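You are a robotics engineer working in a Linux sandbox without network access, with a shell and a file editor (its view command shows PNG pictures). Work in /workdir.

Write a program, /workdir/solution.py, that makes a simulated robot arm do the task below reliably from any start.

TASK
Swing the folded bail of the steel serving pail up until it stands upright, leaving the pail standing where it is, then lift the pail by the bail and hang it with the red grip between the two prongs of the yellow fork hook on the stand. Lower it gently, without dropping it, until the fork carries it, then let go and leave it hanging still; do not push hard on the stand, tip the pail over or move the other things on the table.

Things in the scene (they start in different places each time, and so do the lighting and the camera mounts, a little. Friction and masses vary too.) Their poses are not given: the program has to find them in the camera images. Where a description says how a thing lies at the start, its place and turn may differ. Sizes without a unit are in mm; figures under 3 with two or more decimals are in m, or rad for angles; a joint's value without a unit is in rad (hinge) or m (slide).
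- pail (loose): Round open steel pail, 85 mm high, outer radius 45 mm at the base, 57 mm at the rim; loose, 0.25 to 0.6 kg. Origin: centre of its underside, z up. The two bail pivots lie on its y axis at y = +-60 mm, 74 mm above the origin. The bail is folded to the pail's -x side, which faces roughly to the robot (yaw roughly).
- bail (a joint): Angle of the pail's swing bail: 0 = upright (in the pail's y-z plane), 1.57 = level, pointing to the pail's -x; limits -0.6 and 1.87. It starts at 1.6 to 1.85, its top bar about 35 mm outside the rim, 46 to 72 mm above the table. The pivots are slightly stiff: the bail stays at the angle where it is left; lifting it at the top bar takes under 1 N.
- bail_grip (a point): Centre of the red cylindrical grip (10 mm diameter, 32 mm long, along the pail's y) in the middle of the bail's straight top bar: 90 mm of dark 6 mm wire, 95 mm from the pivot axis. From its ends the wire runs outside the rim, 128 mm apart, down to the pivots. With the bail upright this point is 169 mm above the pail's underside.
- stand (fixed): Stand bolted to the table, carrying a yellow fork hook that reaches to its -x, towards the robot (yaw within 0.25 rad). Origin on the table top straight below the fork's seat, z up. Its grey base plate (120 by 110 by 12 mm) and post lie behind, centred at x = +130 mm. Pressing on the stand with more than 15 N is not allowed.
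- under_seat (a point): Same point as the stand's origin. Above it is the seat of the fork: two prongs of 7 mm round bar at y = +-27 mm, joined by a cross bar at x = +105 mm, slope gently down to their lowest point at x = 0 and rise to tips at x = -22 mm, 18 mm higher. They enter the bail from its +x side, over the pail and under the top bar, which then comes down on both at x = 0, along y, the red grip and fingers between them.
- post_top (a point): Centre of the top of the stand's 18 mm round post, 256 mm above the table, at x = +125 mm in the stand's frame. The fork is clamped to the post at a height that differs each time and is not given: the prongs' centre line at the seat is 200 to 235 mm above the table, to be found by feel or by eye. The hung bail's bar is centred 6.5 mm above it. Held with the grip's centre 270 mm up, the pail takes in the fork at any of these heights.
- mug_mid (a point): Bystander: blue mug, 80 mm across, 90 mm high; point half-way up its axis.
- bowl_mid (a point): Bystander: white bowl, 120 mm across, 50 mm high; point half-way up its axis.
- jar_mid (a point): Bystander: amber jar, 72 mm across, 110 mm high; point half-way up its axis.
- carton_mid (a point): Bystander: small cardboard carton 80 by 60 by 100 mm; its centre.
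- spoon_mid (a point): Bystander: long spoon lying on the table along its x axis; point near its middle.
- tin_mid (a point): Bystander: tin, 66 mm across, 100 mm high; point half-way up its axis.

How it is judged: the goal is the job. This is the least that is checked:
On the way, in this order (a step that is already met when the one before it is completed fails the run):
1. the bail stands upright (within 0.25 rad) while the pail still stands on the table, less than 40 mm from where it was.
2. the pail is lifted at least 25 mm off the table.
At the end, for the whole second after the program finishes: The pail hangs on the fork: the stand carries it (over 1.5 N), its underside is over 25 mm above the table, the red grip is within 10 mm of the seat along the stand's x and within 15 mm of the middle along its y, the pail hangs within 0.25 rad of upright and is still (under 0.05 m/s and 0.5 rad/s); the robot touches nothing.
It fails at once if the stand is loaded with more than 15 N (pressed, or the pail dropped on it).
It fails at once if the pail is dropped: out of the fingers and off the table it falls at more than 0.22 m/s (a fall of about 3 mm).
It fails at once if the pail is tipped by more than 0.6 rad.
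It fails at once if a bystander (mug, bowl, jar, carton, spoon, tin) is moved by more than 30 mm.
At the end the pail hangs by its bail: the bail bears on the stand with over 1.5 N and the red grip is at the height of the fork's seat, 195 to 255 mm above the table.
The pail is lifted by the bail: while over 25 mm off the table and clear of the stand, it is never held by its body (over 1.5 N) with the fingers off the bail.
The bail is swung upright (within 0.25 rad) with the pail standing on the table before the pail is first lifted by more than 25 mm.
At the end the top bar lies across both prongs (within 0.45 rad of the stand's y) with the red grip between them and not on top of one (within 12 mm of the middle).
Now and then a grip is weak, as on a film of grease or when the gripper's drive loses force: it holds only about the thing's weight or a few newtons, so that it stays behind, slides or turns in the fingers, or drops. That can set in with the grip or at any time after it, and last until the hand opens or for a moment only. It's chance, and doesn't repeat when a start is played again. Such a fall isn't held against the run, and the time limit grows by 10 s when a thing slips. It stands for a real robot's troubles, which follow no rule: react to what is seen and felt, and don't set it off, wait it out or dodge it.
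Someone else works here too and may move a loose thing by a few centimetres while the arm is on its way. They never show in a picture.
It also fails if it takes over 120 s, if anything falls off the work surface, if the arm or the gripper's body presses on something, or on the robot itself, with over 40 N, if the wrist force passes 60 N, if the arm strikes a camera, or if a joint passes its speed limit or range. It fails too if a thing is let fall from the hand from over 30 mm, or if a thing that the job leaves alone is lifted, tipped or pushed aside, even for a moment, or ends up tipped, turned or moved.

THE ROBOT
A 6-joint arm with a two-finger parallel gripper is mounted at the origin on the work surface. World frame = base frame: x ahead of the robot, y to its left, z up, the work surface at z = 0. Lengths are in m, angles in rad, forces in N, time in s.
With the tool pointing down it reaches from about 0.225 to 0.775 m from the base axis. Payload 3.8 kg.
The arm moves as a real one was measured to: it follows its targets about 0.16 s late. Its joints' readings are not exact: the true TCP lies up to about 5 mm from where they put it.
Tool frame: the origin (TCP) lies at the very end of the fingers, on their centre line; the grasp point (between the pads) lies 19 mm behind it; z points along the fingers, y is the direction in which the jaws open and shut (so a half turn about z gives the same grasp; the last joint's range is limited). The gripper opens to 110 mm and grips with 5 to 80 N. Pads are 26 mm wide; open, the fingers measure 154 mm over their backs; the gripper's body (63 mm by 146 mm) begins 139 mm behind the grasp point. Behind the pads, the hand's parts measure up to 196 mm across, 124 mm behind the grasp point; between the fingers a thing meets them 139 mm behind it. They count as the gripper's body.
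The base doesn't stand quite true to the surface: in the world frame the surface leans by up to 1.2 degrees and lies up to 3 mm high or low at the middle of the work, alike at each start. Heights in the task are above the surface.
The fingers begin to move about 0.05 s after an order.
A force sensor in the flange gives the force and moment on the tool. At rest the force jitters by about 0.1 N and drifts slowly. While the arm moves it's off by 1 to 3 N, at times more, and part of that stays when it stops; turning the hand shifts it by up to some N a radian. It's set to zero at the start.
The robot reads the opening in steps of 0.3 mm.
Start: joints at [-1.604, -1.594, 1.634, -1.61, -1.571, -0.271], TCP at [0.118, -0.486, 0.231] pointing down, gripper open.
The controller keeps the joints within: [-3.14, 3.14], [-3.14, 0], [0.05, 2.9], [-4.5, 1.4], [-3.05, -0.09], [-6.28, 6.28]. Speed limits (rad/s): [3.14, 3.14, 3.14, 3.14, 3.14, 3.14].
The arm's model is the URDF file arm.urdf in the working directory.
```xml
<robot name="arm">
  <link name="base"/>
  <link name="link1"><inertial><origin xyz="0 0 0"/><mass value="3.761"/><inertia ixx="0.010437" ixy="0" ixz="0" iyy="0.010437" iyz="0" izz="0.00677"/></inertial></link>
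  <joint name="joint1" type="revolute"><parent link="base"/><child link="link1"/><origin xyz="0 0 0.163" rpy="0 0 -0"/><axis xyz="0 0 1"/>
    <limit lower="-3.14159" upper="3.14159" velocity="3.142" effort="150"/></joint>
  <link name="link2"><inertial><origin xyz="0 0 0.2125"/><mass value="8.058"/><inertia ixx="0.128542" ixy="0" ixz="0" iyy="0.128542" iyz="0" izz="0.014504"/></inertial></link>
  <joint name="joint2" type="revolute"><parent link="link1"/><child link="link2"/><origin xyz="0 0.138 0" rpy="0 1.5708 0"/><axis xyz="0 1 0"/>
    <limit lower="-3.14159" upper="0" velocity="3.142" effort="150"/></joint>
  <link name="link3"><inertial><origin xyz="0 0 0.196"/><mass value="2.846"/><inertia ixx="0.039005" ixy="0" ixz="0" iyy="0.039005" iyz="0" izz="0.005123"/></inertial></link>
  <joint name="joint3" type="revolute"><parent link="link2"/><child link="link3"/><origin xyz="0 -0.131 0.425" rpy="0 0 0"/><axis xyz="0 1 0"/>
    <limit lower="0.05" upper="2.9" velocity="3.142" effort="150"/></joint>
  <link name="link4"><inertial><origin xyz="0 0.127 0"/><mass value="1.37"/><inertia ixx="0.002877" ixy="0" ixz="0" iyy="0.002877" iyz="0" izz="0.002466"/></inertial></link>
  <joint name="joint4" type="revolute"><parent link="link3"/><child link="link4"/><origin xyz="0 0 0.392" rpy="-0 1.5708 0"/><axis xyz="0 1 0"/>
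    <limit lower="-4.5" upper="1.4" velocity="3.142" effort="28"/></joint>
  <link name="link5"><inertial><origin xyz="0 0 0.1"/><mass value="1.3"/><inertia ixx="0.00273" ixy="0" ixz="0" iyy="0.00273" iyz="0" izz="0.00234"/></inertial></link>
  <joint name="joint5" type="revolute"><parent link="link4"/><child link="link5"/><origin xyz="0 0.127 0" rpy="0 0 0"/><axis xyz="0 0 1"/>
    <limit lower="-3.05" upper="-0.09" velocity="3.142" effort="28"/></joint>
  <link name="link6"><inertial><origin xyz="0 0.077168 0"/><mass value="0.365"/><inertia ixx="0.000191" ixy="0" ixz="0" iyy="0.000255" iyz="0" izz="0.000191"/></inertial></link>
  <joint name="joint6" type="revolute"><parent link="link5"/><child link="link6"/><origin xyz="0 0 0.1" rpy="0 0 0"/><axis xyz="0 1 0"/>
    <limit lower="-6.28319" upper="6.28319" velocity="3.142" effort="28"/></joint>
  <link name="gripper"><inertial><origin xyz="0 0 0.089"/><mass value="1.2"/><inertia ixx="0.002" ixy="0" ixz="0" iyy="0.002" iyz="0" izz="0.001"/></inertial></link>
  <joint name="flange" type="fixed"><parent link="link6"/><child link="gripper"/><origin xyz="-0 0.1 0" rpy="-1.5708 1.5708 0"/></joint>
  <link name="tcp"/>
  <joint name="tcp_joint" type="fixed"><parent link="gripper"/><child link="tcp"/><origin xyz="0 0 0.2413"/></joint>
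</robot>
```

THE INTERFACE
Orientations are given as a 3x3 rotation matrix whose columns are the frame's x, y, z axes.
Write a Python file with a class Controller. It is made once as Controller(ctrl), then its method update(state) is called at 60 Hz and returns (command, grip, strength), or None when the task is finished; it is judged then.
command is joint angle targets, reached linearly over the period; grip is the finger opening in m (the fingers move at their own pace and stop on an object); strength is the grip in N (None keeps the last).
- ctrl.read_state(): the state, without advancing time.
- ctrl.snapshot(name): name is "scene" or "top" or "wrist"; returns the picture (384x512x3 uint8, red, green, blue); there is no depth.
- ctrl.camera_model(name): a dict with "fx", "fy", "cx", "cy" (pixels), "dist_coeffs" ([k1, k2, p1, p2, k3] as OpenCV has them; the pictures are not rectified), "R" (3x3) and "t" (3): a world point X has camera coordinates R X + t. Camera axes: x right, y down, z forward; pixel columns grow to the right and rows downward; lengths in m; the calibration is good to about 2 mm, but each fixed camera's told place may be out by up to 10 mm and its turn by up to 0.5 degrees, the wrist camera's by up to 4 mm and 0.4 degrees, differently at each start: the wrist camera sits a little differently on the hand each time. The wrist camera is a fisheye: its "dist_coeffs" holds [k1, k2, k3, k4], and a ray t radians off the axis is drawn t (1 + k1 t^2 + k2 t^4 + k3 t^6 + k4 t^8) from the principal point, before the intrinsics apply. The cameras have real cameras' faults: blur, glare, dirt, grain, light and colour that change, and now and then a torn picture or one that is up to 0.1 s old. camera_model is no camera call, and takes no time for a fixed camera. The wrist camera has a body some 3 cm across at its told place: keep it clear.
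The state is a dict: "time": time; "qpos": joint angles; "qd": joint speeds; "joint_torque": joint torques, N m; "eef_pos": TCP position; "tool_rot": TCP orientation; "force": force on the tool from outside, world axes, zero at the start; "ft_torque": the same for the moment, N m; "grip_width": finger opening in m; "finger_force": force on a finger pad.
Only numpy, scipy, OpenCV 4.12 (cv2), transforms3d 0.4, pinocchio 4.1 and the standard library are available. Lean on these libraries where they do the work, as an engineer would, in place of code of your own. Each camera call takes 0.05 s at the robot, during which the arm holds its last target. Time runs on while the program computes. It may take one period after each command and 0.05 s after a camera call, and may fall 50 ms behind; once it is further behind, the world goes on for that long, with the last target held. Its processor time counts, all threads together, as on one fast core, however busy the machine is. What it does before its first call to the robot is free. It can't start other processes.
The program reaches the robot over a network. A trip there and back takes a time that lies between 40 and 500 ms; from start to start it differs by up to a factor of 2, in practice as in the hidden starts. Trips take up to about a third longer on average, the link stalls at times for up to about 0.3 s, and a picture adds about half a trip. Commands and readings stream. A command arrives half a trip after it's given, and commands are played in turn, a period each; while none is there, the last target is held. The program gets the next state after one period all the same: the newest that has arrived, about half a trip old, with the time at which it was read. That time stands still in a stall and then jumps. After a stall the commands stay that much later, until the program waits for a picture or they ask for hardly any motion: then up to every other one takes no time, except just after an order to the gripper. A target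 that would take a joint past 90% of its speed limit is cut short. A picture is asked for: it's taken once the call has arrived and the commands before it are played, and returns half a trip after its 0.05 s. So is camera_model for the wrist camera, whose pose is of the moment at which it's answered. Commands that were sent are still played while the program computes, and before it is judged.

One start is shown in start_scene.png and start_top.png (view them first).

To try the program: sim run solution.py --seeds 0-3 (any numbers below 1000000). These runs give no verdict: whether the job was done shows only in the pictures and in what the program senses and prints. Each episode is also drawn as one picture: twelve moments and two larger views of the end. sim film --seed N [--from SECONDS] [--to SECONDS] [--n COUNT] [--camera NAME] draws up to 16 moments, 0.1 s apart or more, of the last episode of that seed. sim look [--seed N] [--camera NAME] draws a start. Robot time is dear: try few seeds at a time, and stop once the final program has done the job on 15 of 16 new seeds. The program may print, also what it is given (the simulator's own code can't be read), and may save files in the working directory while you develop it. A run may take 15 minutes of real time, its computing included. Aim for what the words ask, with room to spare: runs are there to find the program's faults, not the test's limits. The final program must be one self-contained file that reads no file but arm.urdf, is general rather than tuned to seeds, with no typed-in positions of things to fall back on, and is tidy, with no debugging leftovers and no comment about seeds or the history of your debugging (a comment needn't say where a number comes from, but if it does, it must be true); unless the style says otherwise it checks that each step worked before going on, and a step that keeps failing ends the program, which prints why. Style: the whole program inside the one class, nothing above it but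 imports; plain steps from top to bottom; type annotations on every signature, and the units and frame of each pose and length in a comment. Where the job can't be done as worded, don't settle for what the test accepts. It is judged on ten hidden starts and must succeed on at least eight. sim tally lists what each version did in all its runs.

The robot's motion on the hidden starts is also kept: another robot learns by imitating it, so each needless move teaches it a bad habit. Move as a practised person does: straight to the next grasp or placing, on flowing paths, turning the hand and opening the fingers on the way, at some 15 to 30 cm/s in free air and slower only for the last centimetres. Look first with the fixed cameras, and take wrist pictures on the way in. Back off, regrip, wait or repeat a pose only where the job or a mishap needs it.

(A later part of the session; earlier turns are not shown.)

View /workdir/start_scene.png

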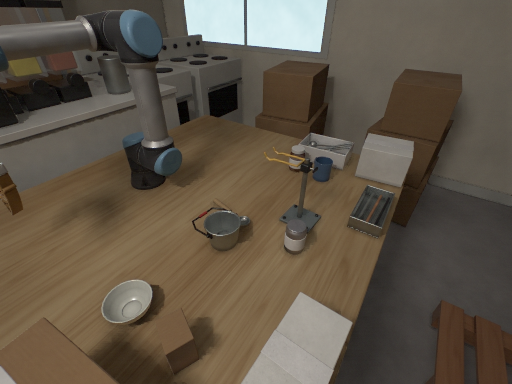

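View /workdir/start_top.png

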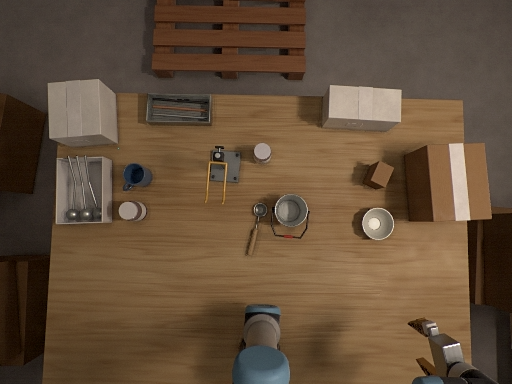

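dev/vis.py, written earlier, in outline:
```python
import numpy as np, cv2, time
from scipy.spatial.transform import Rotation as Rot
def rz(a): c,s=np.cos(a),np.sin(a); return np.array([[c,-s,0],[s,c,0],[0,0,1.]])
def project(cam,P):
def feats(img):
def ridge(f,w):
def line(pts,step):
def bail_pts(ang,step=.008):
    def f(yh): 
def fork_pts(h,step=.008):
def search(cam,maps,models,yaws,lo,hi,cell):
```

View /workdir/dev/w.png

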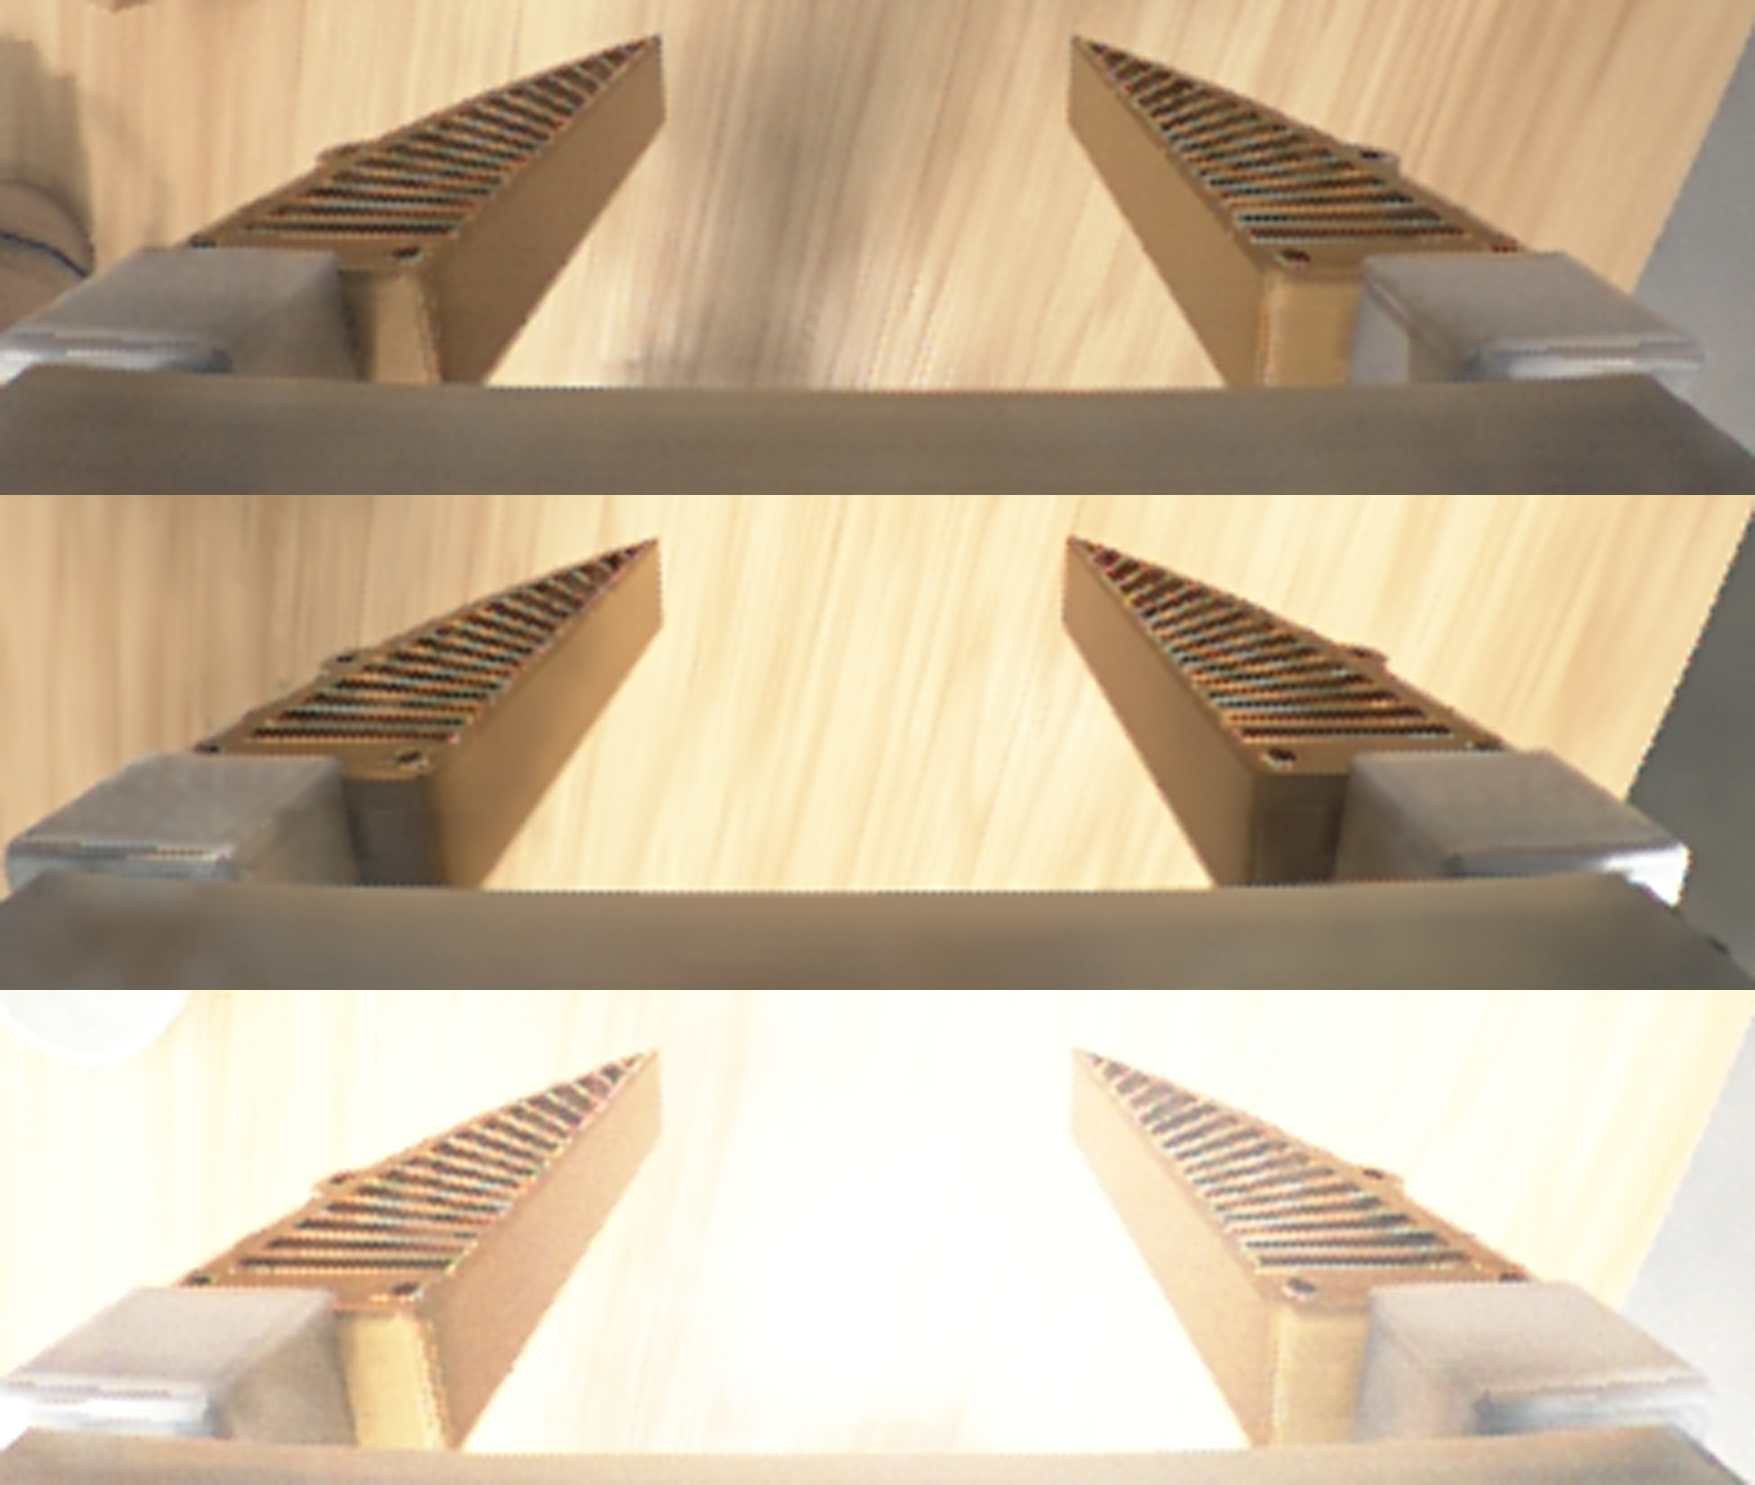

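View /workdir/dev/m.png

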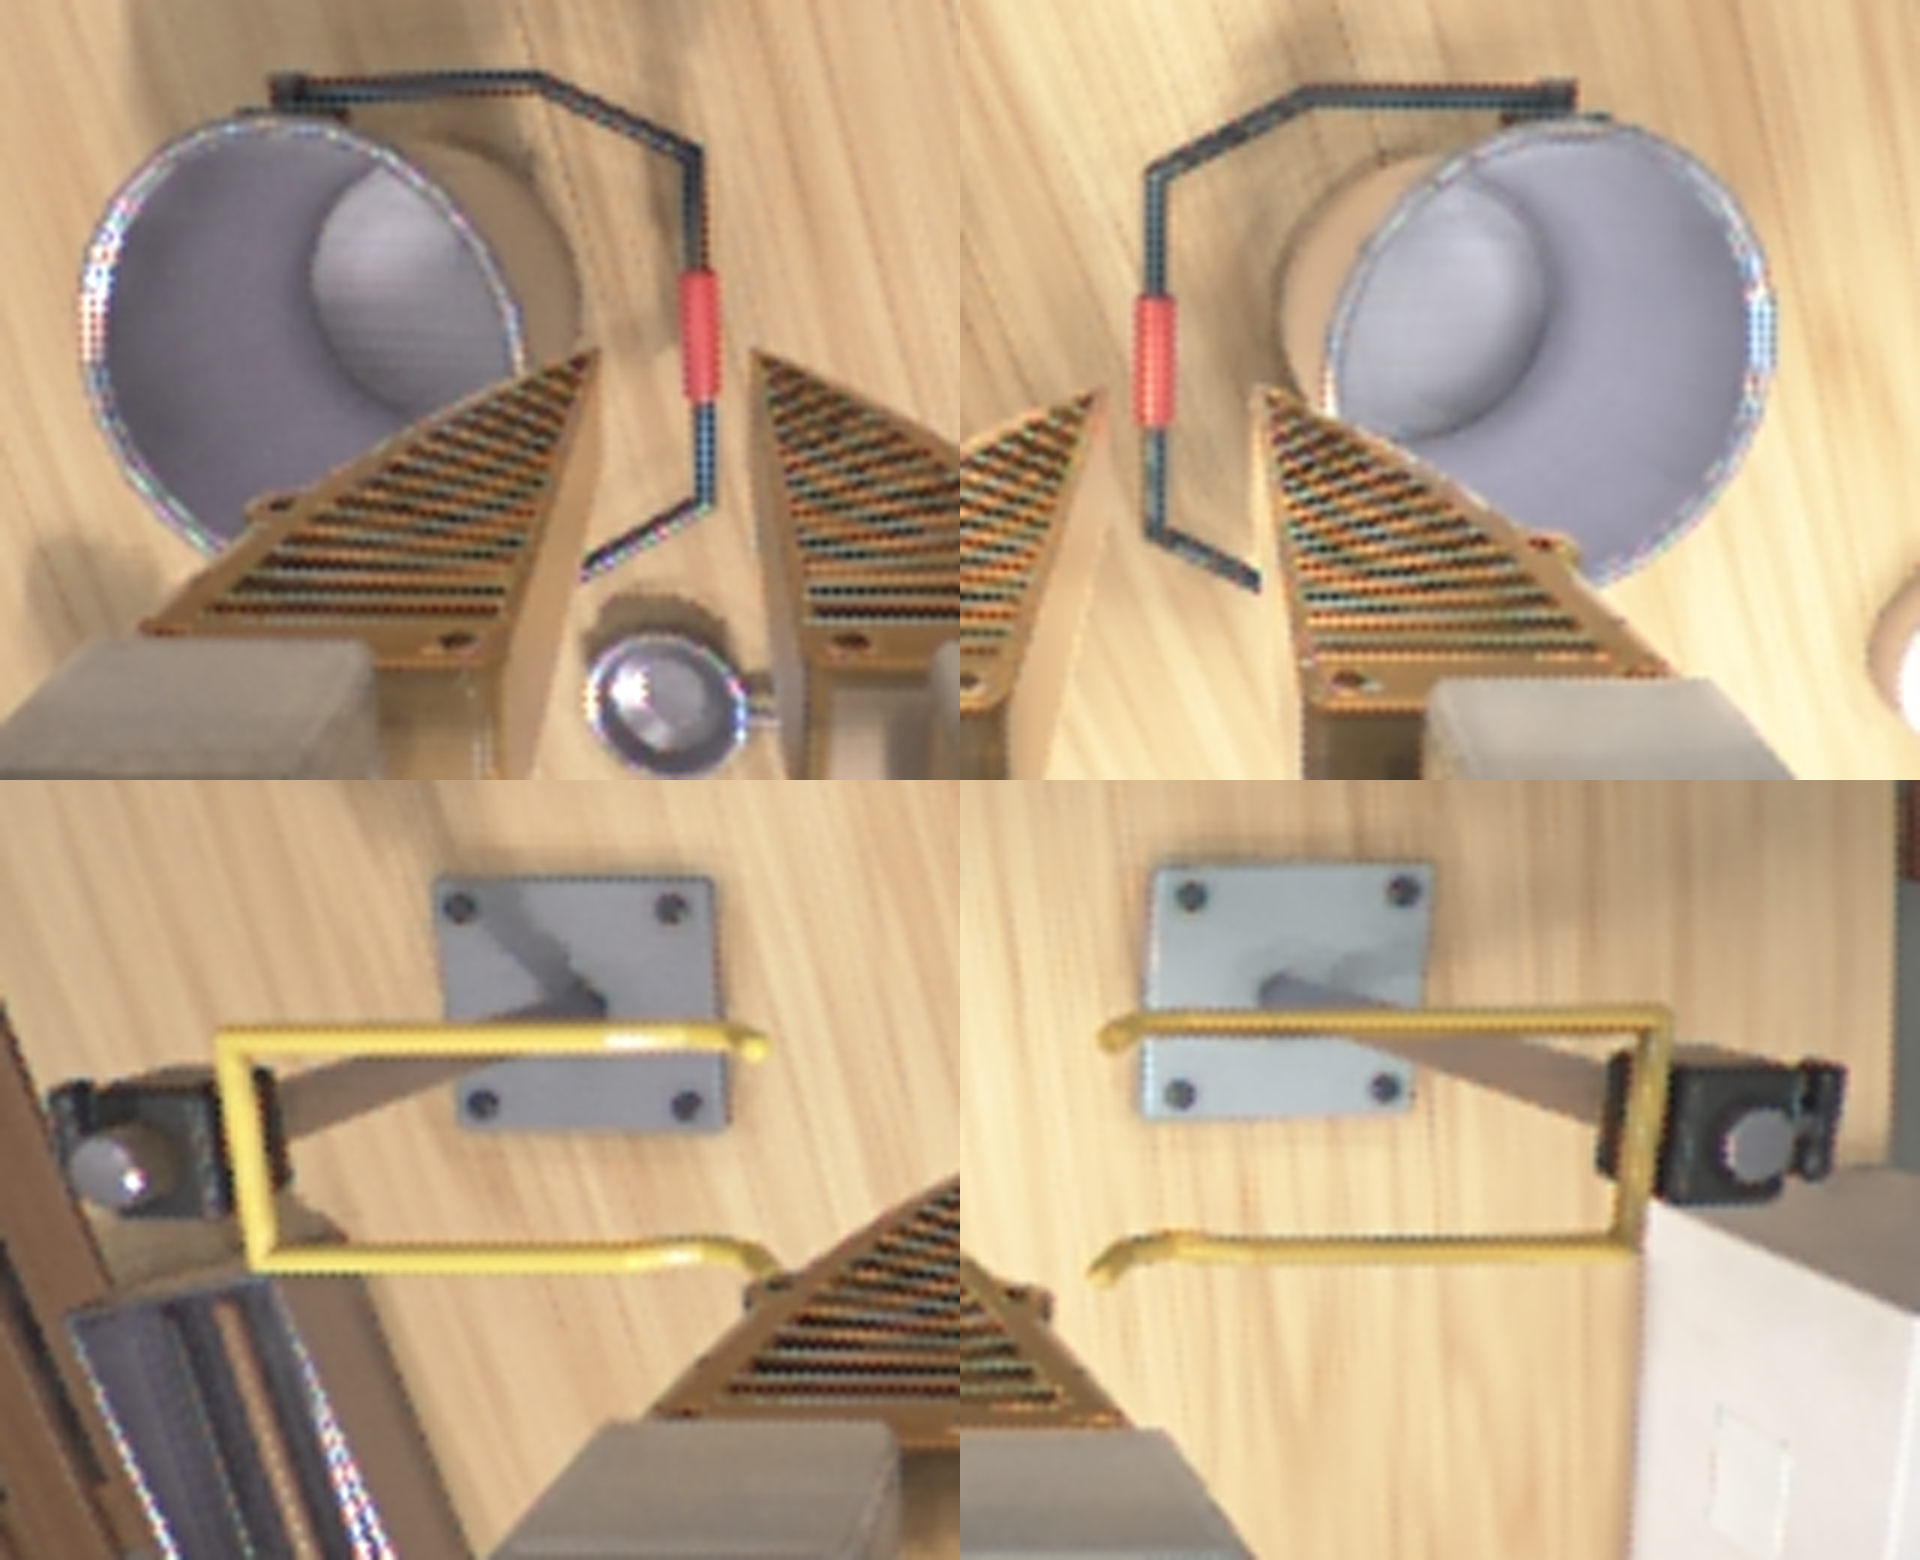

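```bash
cd /workdir; cat > dev/fit.py <<'E'
import sys; sys.path.insert(0,'dev')
from vis import *
import pickle
from scipy.optimize import least_squares
def smooth_feats(img):
    l=np.log(cv2.GaussianBlur(img.astype(np.float32),(3,3),0)+20); r,g,b=l[...,0],l[...,1],l[...,2]
    return dict(dark=-(r+g+b)/3,red=r-g,yellow=g-b,grey=b-r,blue=-b)
def seg(pts,ns):
    pts=np.array(pts,float);P=[];T=[]
    for a,b,n in zip(pts[:-1],pts[1:],ns):
        if n: P.append(a+(b-a)*((np.arange(n)+.5)/n)[:,None]);T.append(np.tile((b-a)/np.linalg.norm(b-a),(n,1)))
    return np.vstack(P),np.vstack(T)
def mask(cam,st):
    w=st['grip_width']/2;M=np.zeros((384,512),np.uint8)
    for s in(1,-1):
        P=np.array([(x,s*(w+y),z) for x in(-.014,.014) for y,z in((-.001,.001),(.002,.001),(.042,-.105),(-.001,-.11))])
        uv=project(cam,P@st['tool_rot'].T+st['eef_pos']);cv2.fillConvexPoly(M,cv2.convexHull(uv.round().astype(np.int32)),1)
    M[242:,100:410]|=(np.abs(np.arange(100,410)-252)>w*1000)[None].astype(np.uint8);M[268:]=1
    return cv2.dilate(M,np.ones((7,7)))
def match(cam,F,M,part,reach):
    ch,P,T,rad=part
    uv=project(cam,P);d=project(cam,P+1e-4*T)-uv;d/=np.linalg.norm(d,axis=1)[:,None];n=d[:,::-1]*[-1,1]
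    s=np.arange(-reach,reach+.01,.25)
    def prof(off): 
        return sum(cv2.remap(F[ch],(uv[:,None]+t*d[:,None]+n[:,None]*(s+off)[...,None]).astype(np.float32),None,cv2.INTER_LINEAR) for t in(-1,0,1))/3
    def grad(off): return prof(off+.75)-prof(off-.75)
    if rad>0:
        side=np.cross(T,P+cam['R'].T@cam['t']);side/=np.linalg.norm(side,axis=1)[:,None]
        r=np.abs(((project(cam,P+rad*side)-uv)*n).sum(1))[:,None]
        a,b=grad(-r),-grad(r);R=np.sqrt(np.maximum(a,0)*np.maximum(b,0))
    else: R=grad(np.zeros((len(P),1)))
    k=R[:,1:-1].argmax(1)+1;i=np.arange(len(P));a,b,c=R[i,k-1],R[i,k],R[i,k+1]
    ok=(b>a)&(b>=c)&(b>.03)
    o=s[k]+.25*np.clip(.5*(a-c)/np.minimum(a-2*b+c,-1e-6),-1,1)
    if M is not None: ok&=M[np.clip(uv[:,1].round().astype(int),0,383),np.clip(uv[:,0].round().astype(int),0,511)]==0
    return uv+n*o[:,None],n,ok*1.
def fit(views,model,x0,sig,reaches=(5,3,2,2)):
    x=np.array(x0,float)
    for reach in reaches:
        ms=[[match(v[0],v[1],v[2],p,reach) for p in model(x,k)] for k,v in enumerate(views)]
        def res(x,raw=False):
            o=[((project(v[0],p[1])-m[0])*m[1]).sum(1)*m[2]/.4 for k,v in enumerate(views) for p,m in zip(model(x,k),ms[k])]
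            return o if raw else np.concatenate(o+[(x-x0)/sig])
        r=least_squares(res,x,loss='cauchy',x_scale=sig,max_nfev=15);x=r.x
    e=np.concatenate(res(x,True));ok=np.concatenate([m[2] for v in ms for m in v])>0
    return x,np.sqrt(np.diag(np.linalg.pinv(r.jac.T@r.jac))),(ok.sum(),len(ok),np.median(np.abs(e[ok]))*.4),ms
def draw(img,cam,parts,ms,f=5):
    I=cv2.resize(img[...,::-1],None,fx=f,fy=f,interpolation=cv2.INTER_CUBIC);U=[]
    for p,m in zip(parts,ms):
        uv=project(cam,p[1]);U.append(uv)
        for u,v,k in zip(uv,m[0],m[2]):
            cv2.circle(I,tuple(((u+.5)*f).astype(int).tolist()),2,(0,255,0),-1)
            if k: cv2.circle(I,tuple(((v+.5)*f).astype(int).tolist()),1,(255,0,255),-1)
    c=np.vstack(U);c=((c.min(0)+c.max(0))/2*f).astype(int)
    return cv2.getRectSubPix(I,(620,520),tuple(c.astype(float)))
def moved(cam,st,d):
    Rc=cam['R'].T;C=-Rc@cam['t'];Rt=st['tool_rot'];C=C+Rt@d[:3];Rc=Rt@Rot.from_rotvec(d[3:6]).as_matrix()@Rt.T@Rc
    return {**cam,'R':Rc.T,'t':-Rc.T@C}
if __name__=='__main__':
    np.set_printoptions(precision=4,suppress=True,linewidth=170)
    S=[pickle.load(open(f'data/views{k}.pkl','rb')) for k in(1,2)];P0=pickle.load(open('data/probe0.pkl','rb'))
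    st0=[S[0][2][2],S[1][2][2],('w',P0['wrist'],P0['wrist_m'],P0['st'])]
    D=[];ims=[]
    for _,im,cam,st in st0:
        w=st['grip_width']/2;Rt=st['tool_rot'];C=Rt.T@(-cam['R'].T@cam['t']-st['eef_pos'])
        def model(x,k):
            o=[]
            for s in(1,-1):
                pts=[(-.013,s*(w+x[6]+.06*x[7]),-.06),(-.013,s*(w+x[6]),0),(-.013,s*w,0),(.013,s*w,0),(.013,s*w,-.08)];ns=[20,0,10,20]
                if s>0: pts=pts[::-1];ns=ns[::-1]
                P,T=seg(pts,ns);R=Rot.from_rotvec(x[3:6]).as_matrix()
                P=(P-C-x[:3])@R+C
                o.append(('blue',P@Rt.T+st['eef_pos'],T@R@Rt.T,0))
            return o
        x,sd,q,ms=fit([(cam,smooth_feats(im),None)],model,[0,0,0,0,0,0,.002,.36],np.r_[[.003]*3,[.004]*3,.003,.1]);print(x,sd,q);D.append(x)
        ims.append(draw(im,cam,model(x,0),ms[0],3))
    cv2.imwrite('dev/w.png',np.hstack(ims));pickle.dump(D,open('dev/D.pkl','wb'))
E
python3 dev/fit.py
```

View /workdir/dev/w.png

```text
[-0.0018  0.0021 -0.0144  0.0005 -0.0003  0.0003  0.0012  0.3055] [0.0015 0.0012 0.0033 0.004  0.004  0.0039 0.0024 0.0235] (np.int64(41), 100, np.float64(0.5911659301089323))
[-0.0008  0.0004  0.0001 -0.0006 -0.0002 -0.0001  0.0016  0.2566] [0.0017 0.001  0.003  0.0039 0.0039 0.0039 0.0028 0.0151] (np.int64(31), 100, np.float64(0.28958768065472007))
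[-0.0049  0.0002  0.0002 -0.0005 -0.0007 -0.0003  0.0014  0.4099] [0.0019 0.0012 0.003  0.004  0.0042 0.0039 0.0032 0.027 ] (np.int64(25), 100, np.float64(0.6004117954538776))
```

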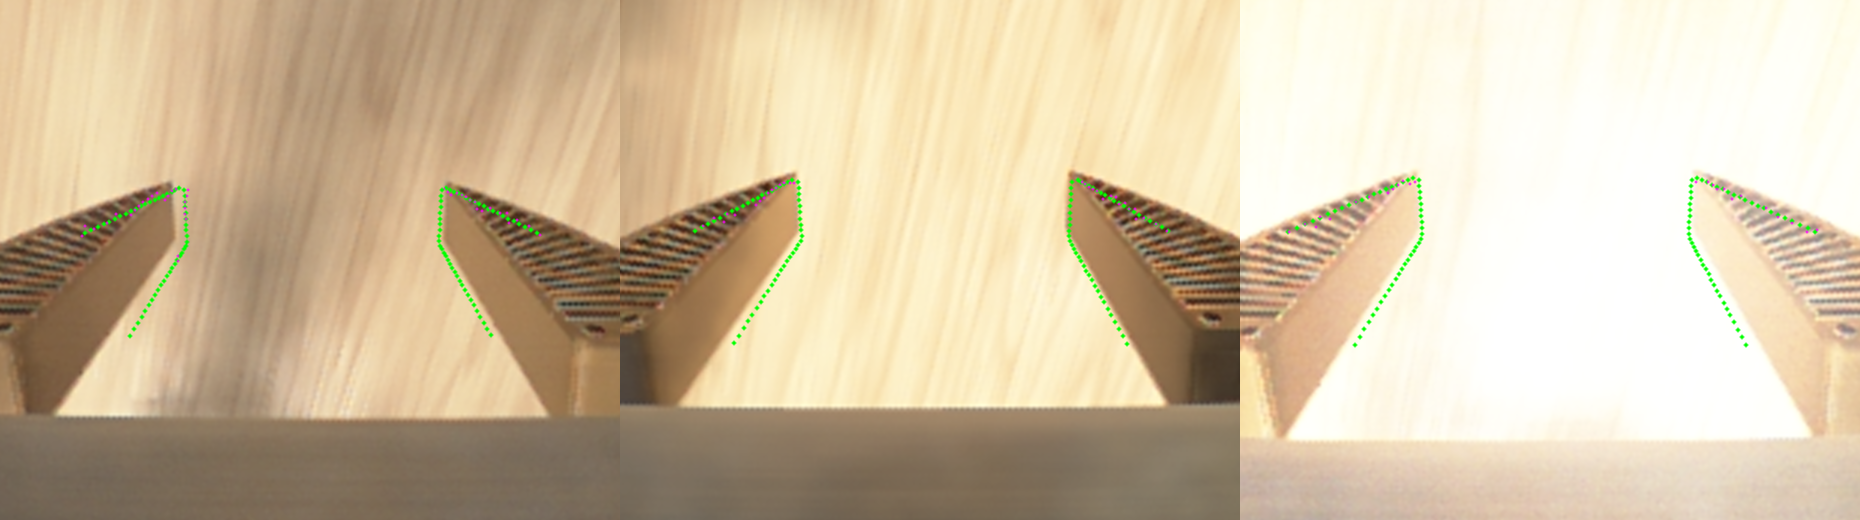

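```bash
cd /workdir; sed -i 's/if s>0: pts=pts/if s<0: pts=pts/' dev/fit.py; python3 dev/fit.py
```

View /workdir/dev/w.png

```text
[ 0.0053  0.0011  0.0004  0.0011  0.0006 -0.0037 -0.0028  0.4497] [0.0006 0.0006 0.0006 0.0022 0.0032 0.0018 0.0007 0.0159] (np.int64(98), 100, np.float64(0.05134594122437111))
[ 0.0034 -0.0011 -0.0008 -0.     -0.0004  0.007  -0.0025  0.4464] [0.0006 0.0006 0.0005 0.0021 0.0032 0.0021 0.0007 0.0166] (np.int64(100), 100, np.float64(0.05879025934110868))
[ 0.0007  0.0009  0.0043  0.0032  0.0006  0.0036 -0.0034  0.4448] [0.0006 0.0006 0.0006 0.0025 0.0033 0.002  0.0007 0.0144] (np.int64(97), 100, np.float64(0.07750409788108946))
```

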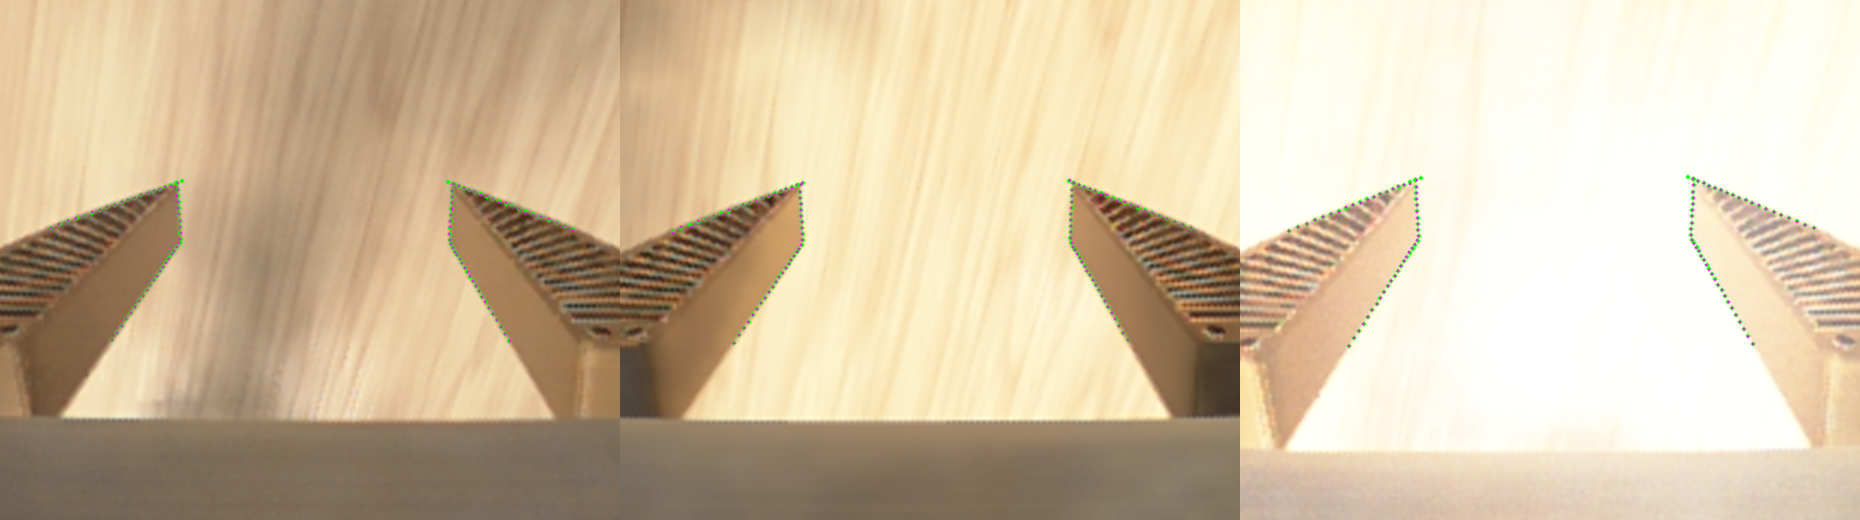

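```bash
cd /workdir; cat > dev/cal.py <<'E'
import sys; sys.path.insert(0,'dev')
from fit import *
np.set_printoptions(precision=4,suppress=True,linewidth=170)
S=[pickle.load(open(f'data/views{k}.pkl','rb')) for k in(1,2)];P0=pickle.load(open('data/probe0.pkl','rb'))
st0=[S[0][2][2],S[1][2][2],('w',P0['wrist'],P0['wrist_m'],P0['st'])]
D=[]
for _,im,cam,st in st0:
    w=st['grip_width']/2;Rt=st['tool_rot'];C=Rt.T@(-cam['R'].T@cam['t']-st['eef_pos'])
    def model(x,k):
        o=[];h=x[6]
        for s in(1,-1):
            pts=[(-h,s*(w+.0005+.06*x[7]),-.06),(-h,s*(w+.0005),0),(-h,s*w,0),(h,s*w,0),(h,s*w,-.08)];ns=[20,0,10,20]
            if s<0: pts=pts[::-1];ns=ns[::-1]
            P,T=seg(pts,ns);R=Rot.from_rotvec(x[3:6]).as_matrix()
            P=(P-C-x[:3])@R+C
            o.append(('blue',P@Rt.T+st['eef_pos'],T@R@Rt.T,0))
        return o
    x,sd,q,ms=fit([(cam,smooth_feats(im),None)],model,[0,0,0,0,0,0,.012,.44],np.r_[[.003]*3,[.004]*3,.003,.1]);print(x,q);D.append(x)
ims=[]
def pail(x):
    R=rz(x[3])@Rot.from_rotvec([x[5],x[6],0]).as_matrix();B=R@Rot.from_rotvec([0,-x[4],0]).as_matrix();piv=x[:3]+R@[0,0,.074];o=[]
    for s in(1,-1):
        P,T=seg([(0,s*.064,.012),(0,s*.064,x[7]),(0,s*.045,.095),(0,s*.019,.095)],[10,10,6]);o.append(('dark',P@B.T+piv,T@B.T,.003))
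    P,T=seg([(0,-.013,.095),(0,.013,.095)],[8]);o.append(('red',P@B.T+piv,T@B.T,.005))
    a=np.arange(48)/48*2*np.pi;P=np.c_[x[8]*np.cos(a),x[8]*np.sin(a),0*a+.085];T=-np.c_[-np.sin(a),np.cos(a),0*a]
    o.append(('grey',P@R.T+x[:3],T@R.T,0));return o
def fork(x):
    R=rz(x[3])@Rot.from_rotvec([x[4],x[5],0]).as_matrix();o=[]
    for s in(1,-1):
        P,T=seg([(-.022,s*.027,.018),(x[9],s*.027,x[10]),(0,s*.027,0),(x[6],s*.027,x[7]),(.1,s*.027,x[8]),(.105,s*.022,x[8]),(.105,0,x[8])],[4,3,5,16,0,6]);o.append(('yellow',P@R.T+x[:3],T@R.T,.0035))
    return o
for (a,b,L),d in zip(S,D):
    V=[(moved(l[2],l[3],d),smooth_feats(l[1]),mask(moved(l[2],l[3],d),l[3])) for l in L[3:]]
    def srch(v,im,models,yaw,c):
        F=feats(im);maps={k:ridge(F[k],4)*(v[2]==0) for k in F}
        return search(v[0],maps,models,yaw+np.arange(-.15,.16,.03),c-.04,c+.04,.002)
    angs=[1.6,1.72,1.85];r=srch(V[1],L[4][1],[bail_pts(t) for t in angs],a[1],a[0]);print(r)
    x0=np.r_[r[0],0,r[1],angs[r[2]],0,0,.057,.058]
    x,sd,q,ms=fit(V[:3],lambda x,k:pail(x),x0,np.r_[.02,.02,.01,.1,.2,.02,.02,.01,.003]);print('pail',x,sd,q)
    ims+=[draw(L[4][1],V[1][0],pail(x),ms[1],4)]
    for k in range(3):
        y,sd,q,ms=fit(V[k:k+1],lambda x,k:pail(x),np.r_[x0[:7],x[7:]],np.r_[.02,.02,.01,.1,.2,.012,.012,1e-5,1e-5]);print('   ',y,sd[:5],q,'grip',pail(y)[2][1].mean(0))
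    hs=[.2,.21,.22,.23];r=srch(V[3],L[6][1],[fork_pts(t) for t in hs],b[1],b[0]);print(r)
    x0=np.r_[r[0],hs[r[2]],r[1],0,0,.02,.005,.008,-.011,.006]
    x,sd,q,ms=fit(V[3:5],lambda x,k:fork(x),x0,np.r_[.02,.02,.02,.1,.012,.012,.01,.005,.005,.003,.005]);print('fork',x,sd,q)
    ims+=[draw(L[6][1],V[3][0],fork(x),ms[0],4)]
    for k in(3,4):
        y,sd,q,ms=fit(V[k:k+1],lambda x,k:fork(x),np.r_[x0[:6],x[6:]],np.r_[.02,.02,.02,.1,.012,.012,[1e-5]*5]);print('   ',y[:6],sd[:6],q)
    c=L[1][2];y,sd,q,ms=fit([(c,smooth_feats(L[1][1]),None)],lambda x,k:fork(x),x,np.r_[.02,.02,.005,.01,.012,.012,.01,.005,.005,.003,.005]);print(' scene',y,q)
    ims+=[draw(L[1][1],c,fork(y),ms[0],9)]
cv2.imwrite('dev/w.png',np.vstack([np.hstack(ims[:3]),np.hstack(ims[3:])]))
E
python3 dev/cal.py
```

View /workdir/dev/w.png

```text
[ 0.0046  0.0012  0.0004  0.0013  0.0011 -0.0041  0.0124  0.4485] (np.int64(100), 100, np.float64(0.05341720957542411))
[ 0.0027 -0.0009 -0.0008  0.0004 -0.0002  0.0059  0.0124  0.4511] (np.int64(100), 100, np.float64(0.05560372282693491))
[-0.0001  0.0011  0.0042  0.0037  0.0008  0.0031  0.0122  0.4471] (np.int64(100), 100, np.float64(0.09657100952963399))
(array([ 0.582, -0.182]), np.float64(-0.15999999999999956), 1, np.float32(1.3449335), np.float32(0.4487315))
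pail [ 0.5797 -0.1836  0.0025 -0.2388  1.8402 -0.0041 -0.0016  0.0577  0.0593] [0.0007 0.0006 0.0006 0.0034 0.0136 0.0074 0.009  0.0006 0.0002] (np.int64(229), 324, np.float64(0.2012422979419064))
    [ 0.5788 -0.1842  0.0031 -0.2389  1.8596 -0.0116 -0.001   0.0577  0.0593] [0.0013 0.001  0.0015 0.0083 0.032 ] (np.int64(76), 108, np.float64(0.16769147776738846)) grip [ 0.4904 -0.1621  0.0499]
    [ 0.5791 -0.1832  0.0031 -0.238   1.897  -0.0018  0.0033  0.0577  0.0593] [0.0009 0.0007 0.0008 0.0052 0.0276] (np.int64(75), 108, np.float64(0.11147911192899336)) grip [ 0.4918 -0.162   0.047 ]
    [ 0.5794 -0.1829  0.003  -0.2376  1.8473  0.0005  0.0034  0.0577  0.0593] [0.001  0.0006 0.0011 0.0049 0.0186] (np.int64(77), 108, np.float64(0.1609928199855674)) grip [ 0.4907 -0.1614  0.0514]
(array([0.578, 0.16 ]), np.float64(-0.19000000000000003), 2, np.float32(0.95751035), np.float32(0.5095946))
fork [ 0.5759  0.1601  0.2253 -0.2176  0.0026 -0.0023  0.0174  0.0061  0.0091 -0.0128  0.0047] [0.0005 0.0003 0.0016 0.0038 0.0097 0.012  0.0045 0.0014 0.002  0.0018 0.0023] (np.int64(109), 136, np.float64(0.13813918786069665))
    [ 0.5756  0.1603  0.2249 -0.2196 -0.0002 -0.0083] [0.0008 0.0004 0.0014 0.0048 0.0103 0.011 ] (np.int64(65), 68, np.float64(0.09211288751358969))
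    [ 0.5757  0.16    0.226  -0.2189 -0.0001 -0.0002] [0.001  0.0003 0.0026 0.0049 0.0117 0.0119] (np.int64(44), 68, np.float64(0.1056157581704139))
 scene [ 0.5688  0.16    0.2215 -0.2202 -0.0005 -0.0007  0.0202  0.0046  0.0071 -0.0126  0.0042] (np.int64(62), 68, np.float64(0.06627853865918824))
(array([0.619, 0.239]), np.float64(-0.37999999999999967), 1, np.float32(1.3091829), np.float32(0.18001825))
pail [ 0.6169  0.2411  0.0011 -0.3676  1.7487  0.0047  0.015   0.0576  0.0597] [0.0008 0.0005 0.0005 0.0042 0.0171 0.0068 0.0097 0.0006 0.0002] (np.int64(214), 324, np.float64(0.215313069832062))
    [ 0.6182  0.2413 -0.0006 -0.3652  1.7306  0.0085 -0.0004  0.0576  0.0597] [0.001  0.0011 0.0012 0.0071 0.0346] (np.int64(79), 108, np.float64(0.15385779867862945)) grip [0.5304 0.2743 0.0583]
    [ 0.6173  0.241   0.0008 -0.3687  1.7428  0.008   0.0123  0.0576  0.0597] [0.0008 0.0006 0.0005 0.0044 0.0201] (np.int64(76), 108, np.float64(0.07900191407404106)) grip [0.5305 0.274  0.0597]
    [ 0.6173  0.2392  0.0025 -0.3763  1.7391 -0.0142 -0.0016  0.0576  0.0597] [0.0009 0.0013 0.0011 0.0078 0.0234] (np.int64(59), 108, np.float64(0.17248901301876932)) grip [0.5304 0.2744 0.0604]
(array([ 0.558, -0.075]), np.float64(-0.18000000000000005), 3, np.float32(0.9507106), np.float32(0.459512))
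fork [ 0.5572 -0.0731  0.2369 -0.1751  0.0076 -0.0013  0.0166  0.0056  0.008  -0.0147  0.0062] [0.0006 0.0004 0.0016 0.0042 0.0126 0.0115 0.005  0.0012 0.0019 0.0015 0.002 ] (np.int64(117), 136, np.float64(0.12152994236739911))
    [ 0.5561 -0.0724  0.2388 -0.1729  0.0189  0.0031] [0.0008 0.0006 0.0018 0.0043 0.0196 0.0093] (np.int64(68), 68, np.float64(0.12640666270104206))
    [ 0.5578 -0.0734  0.236  -0.1766  0.0007  0.0021] [0.0007 0.0005 0.0019 0.0045 0.0118 0.0124] (np.int64(49), 68, np.float64(0.1151665520080188))
 scene [ 0.5443 -0.0695  0.236  -0.1726  0.0121 -0.0017  0.0177  0.0047  0.0092 -0.0139  0.0054] (np.int64(68), 68, np.float64(0.05547813965381601))
```

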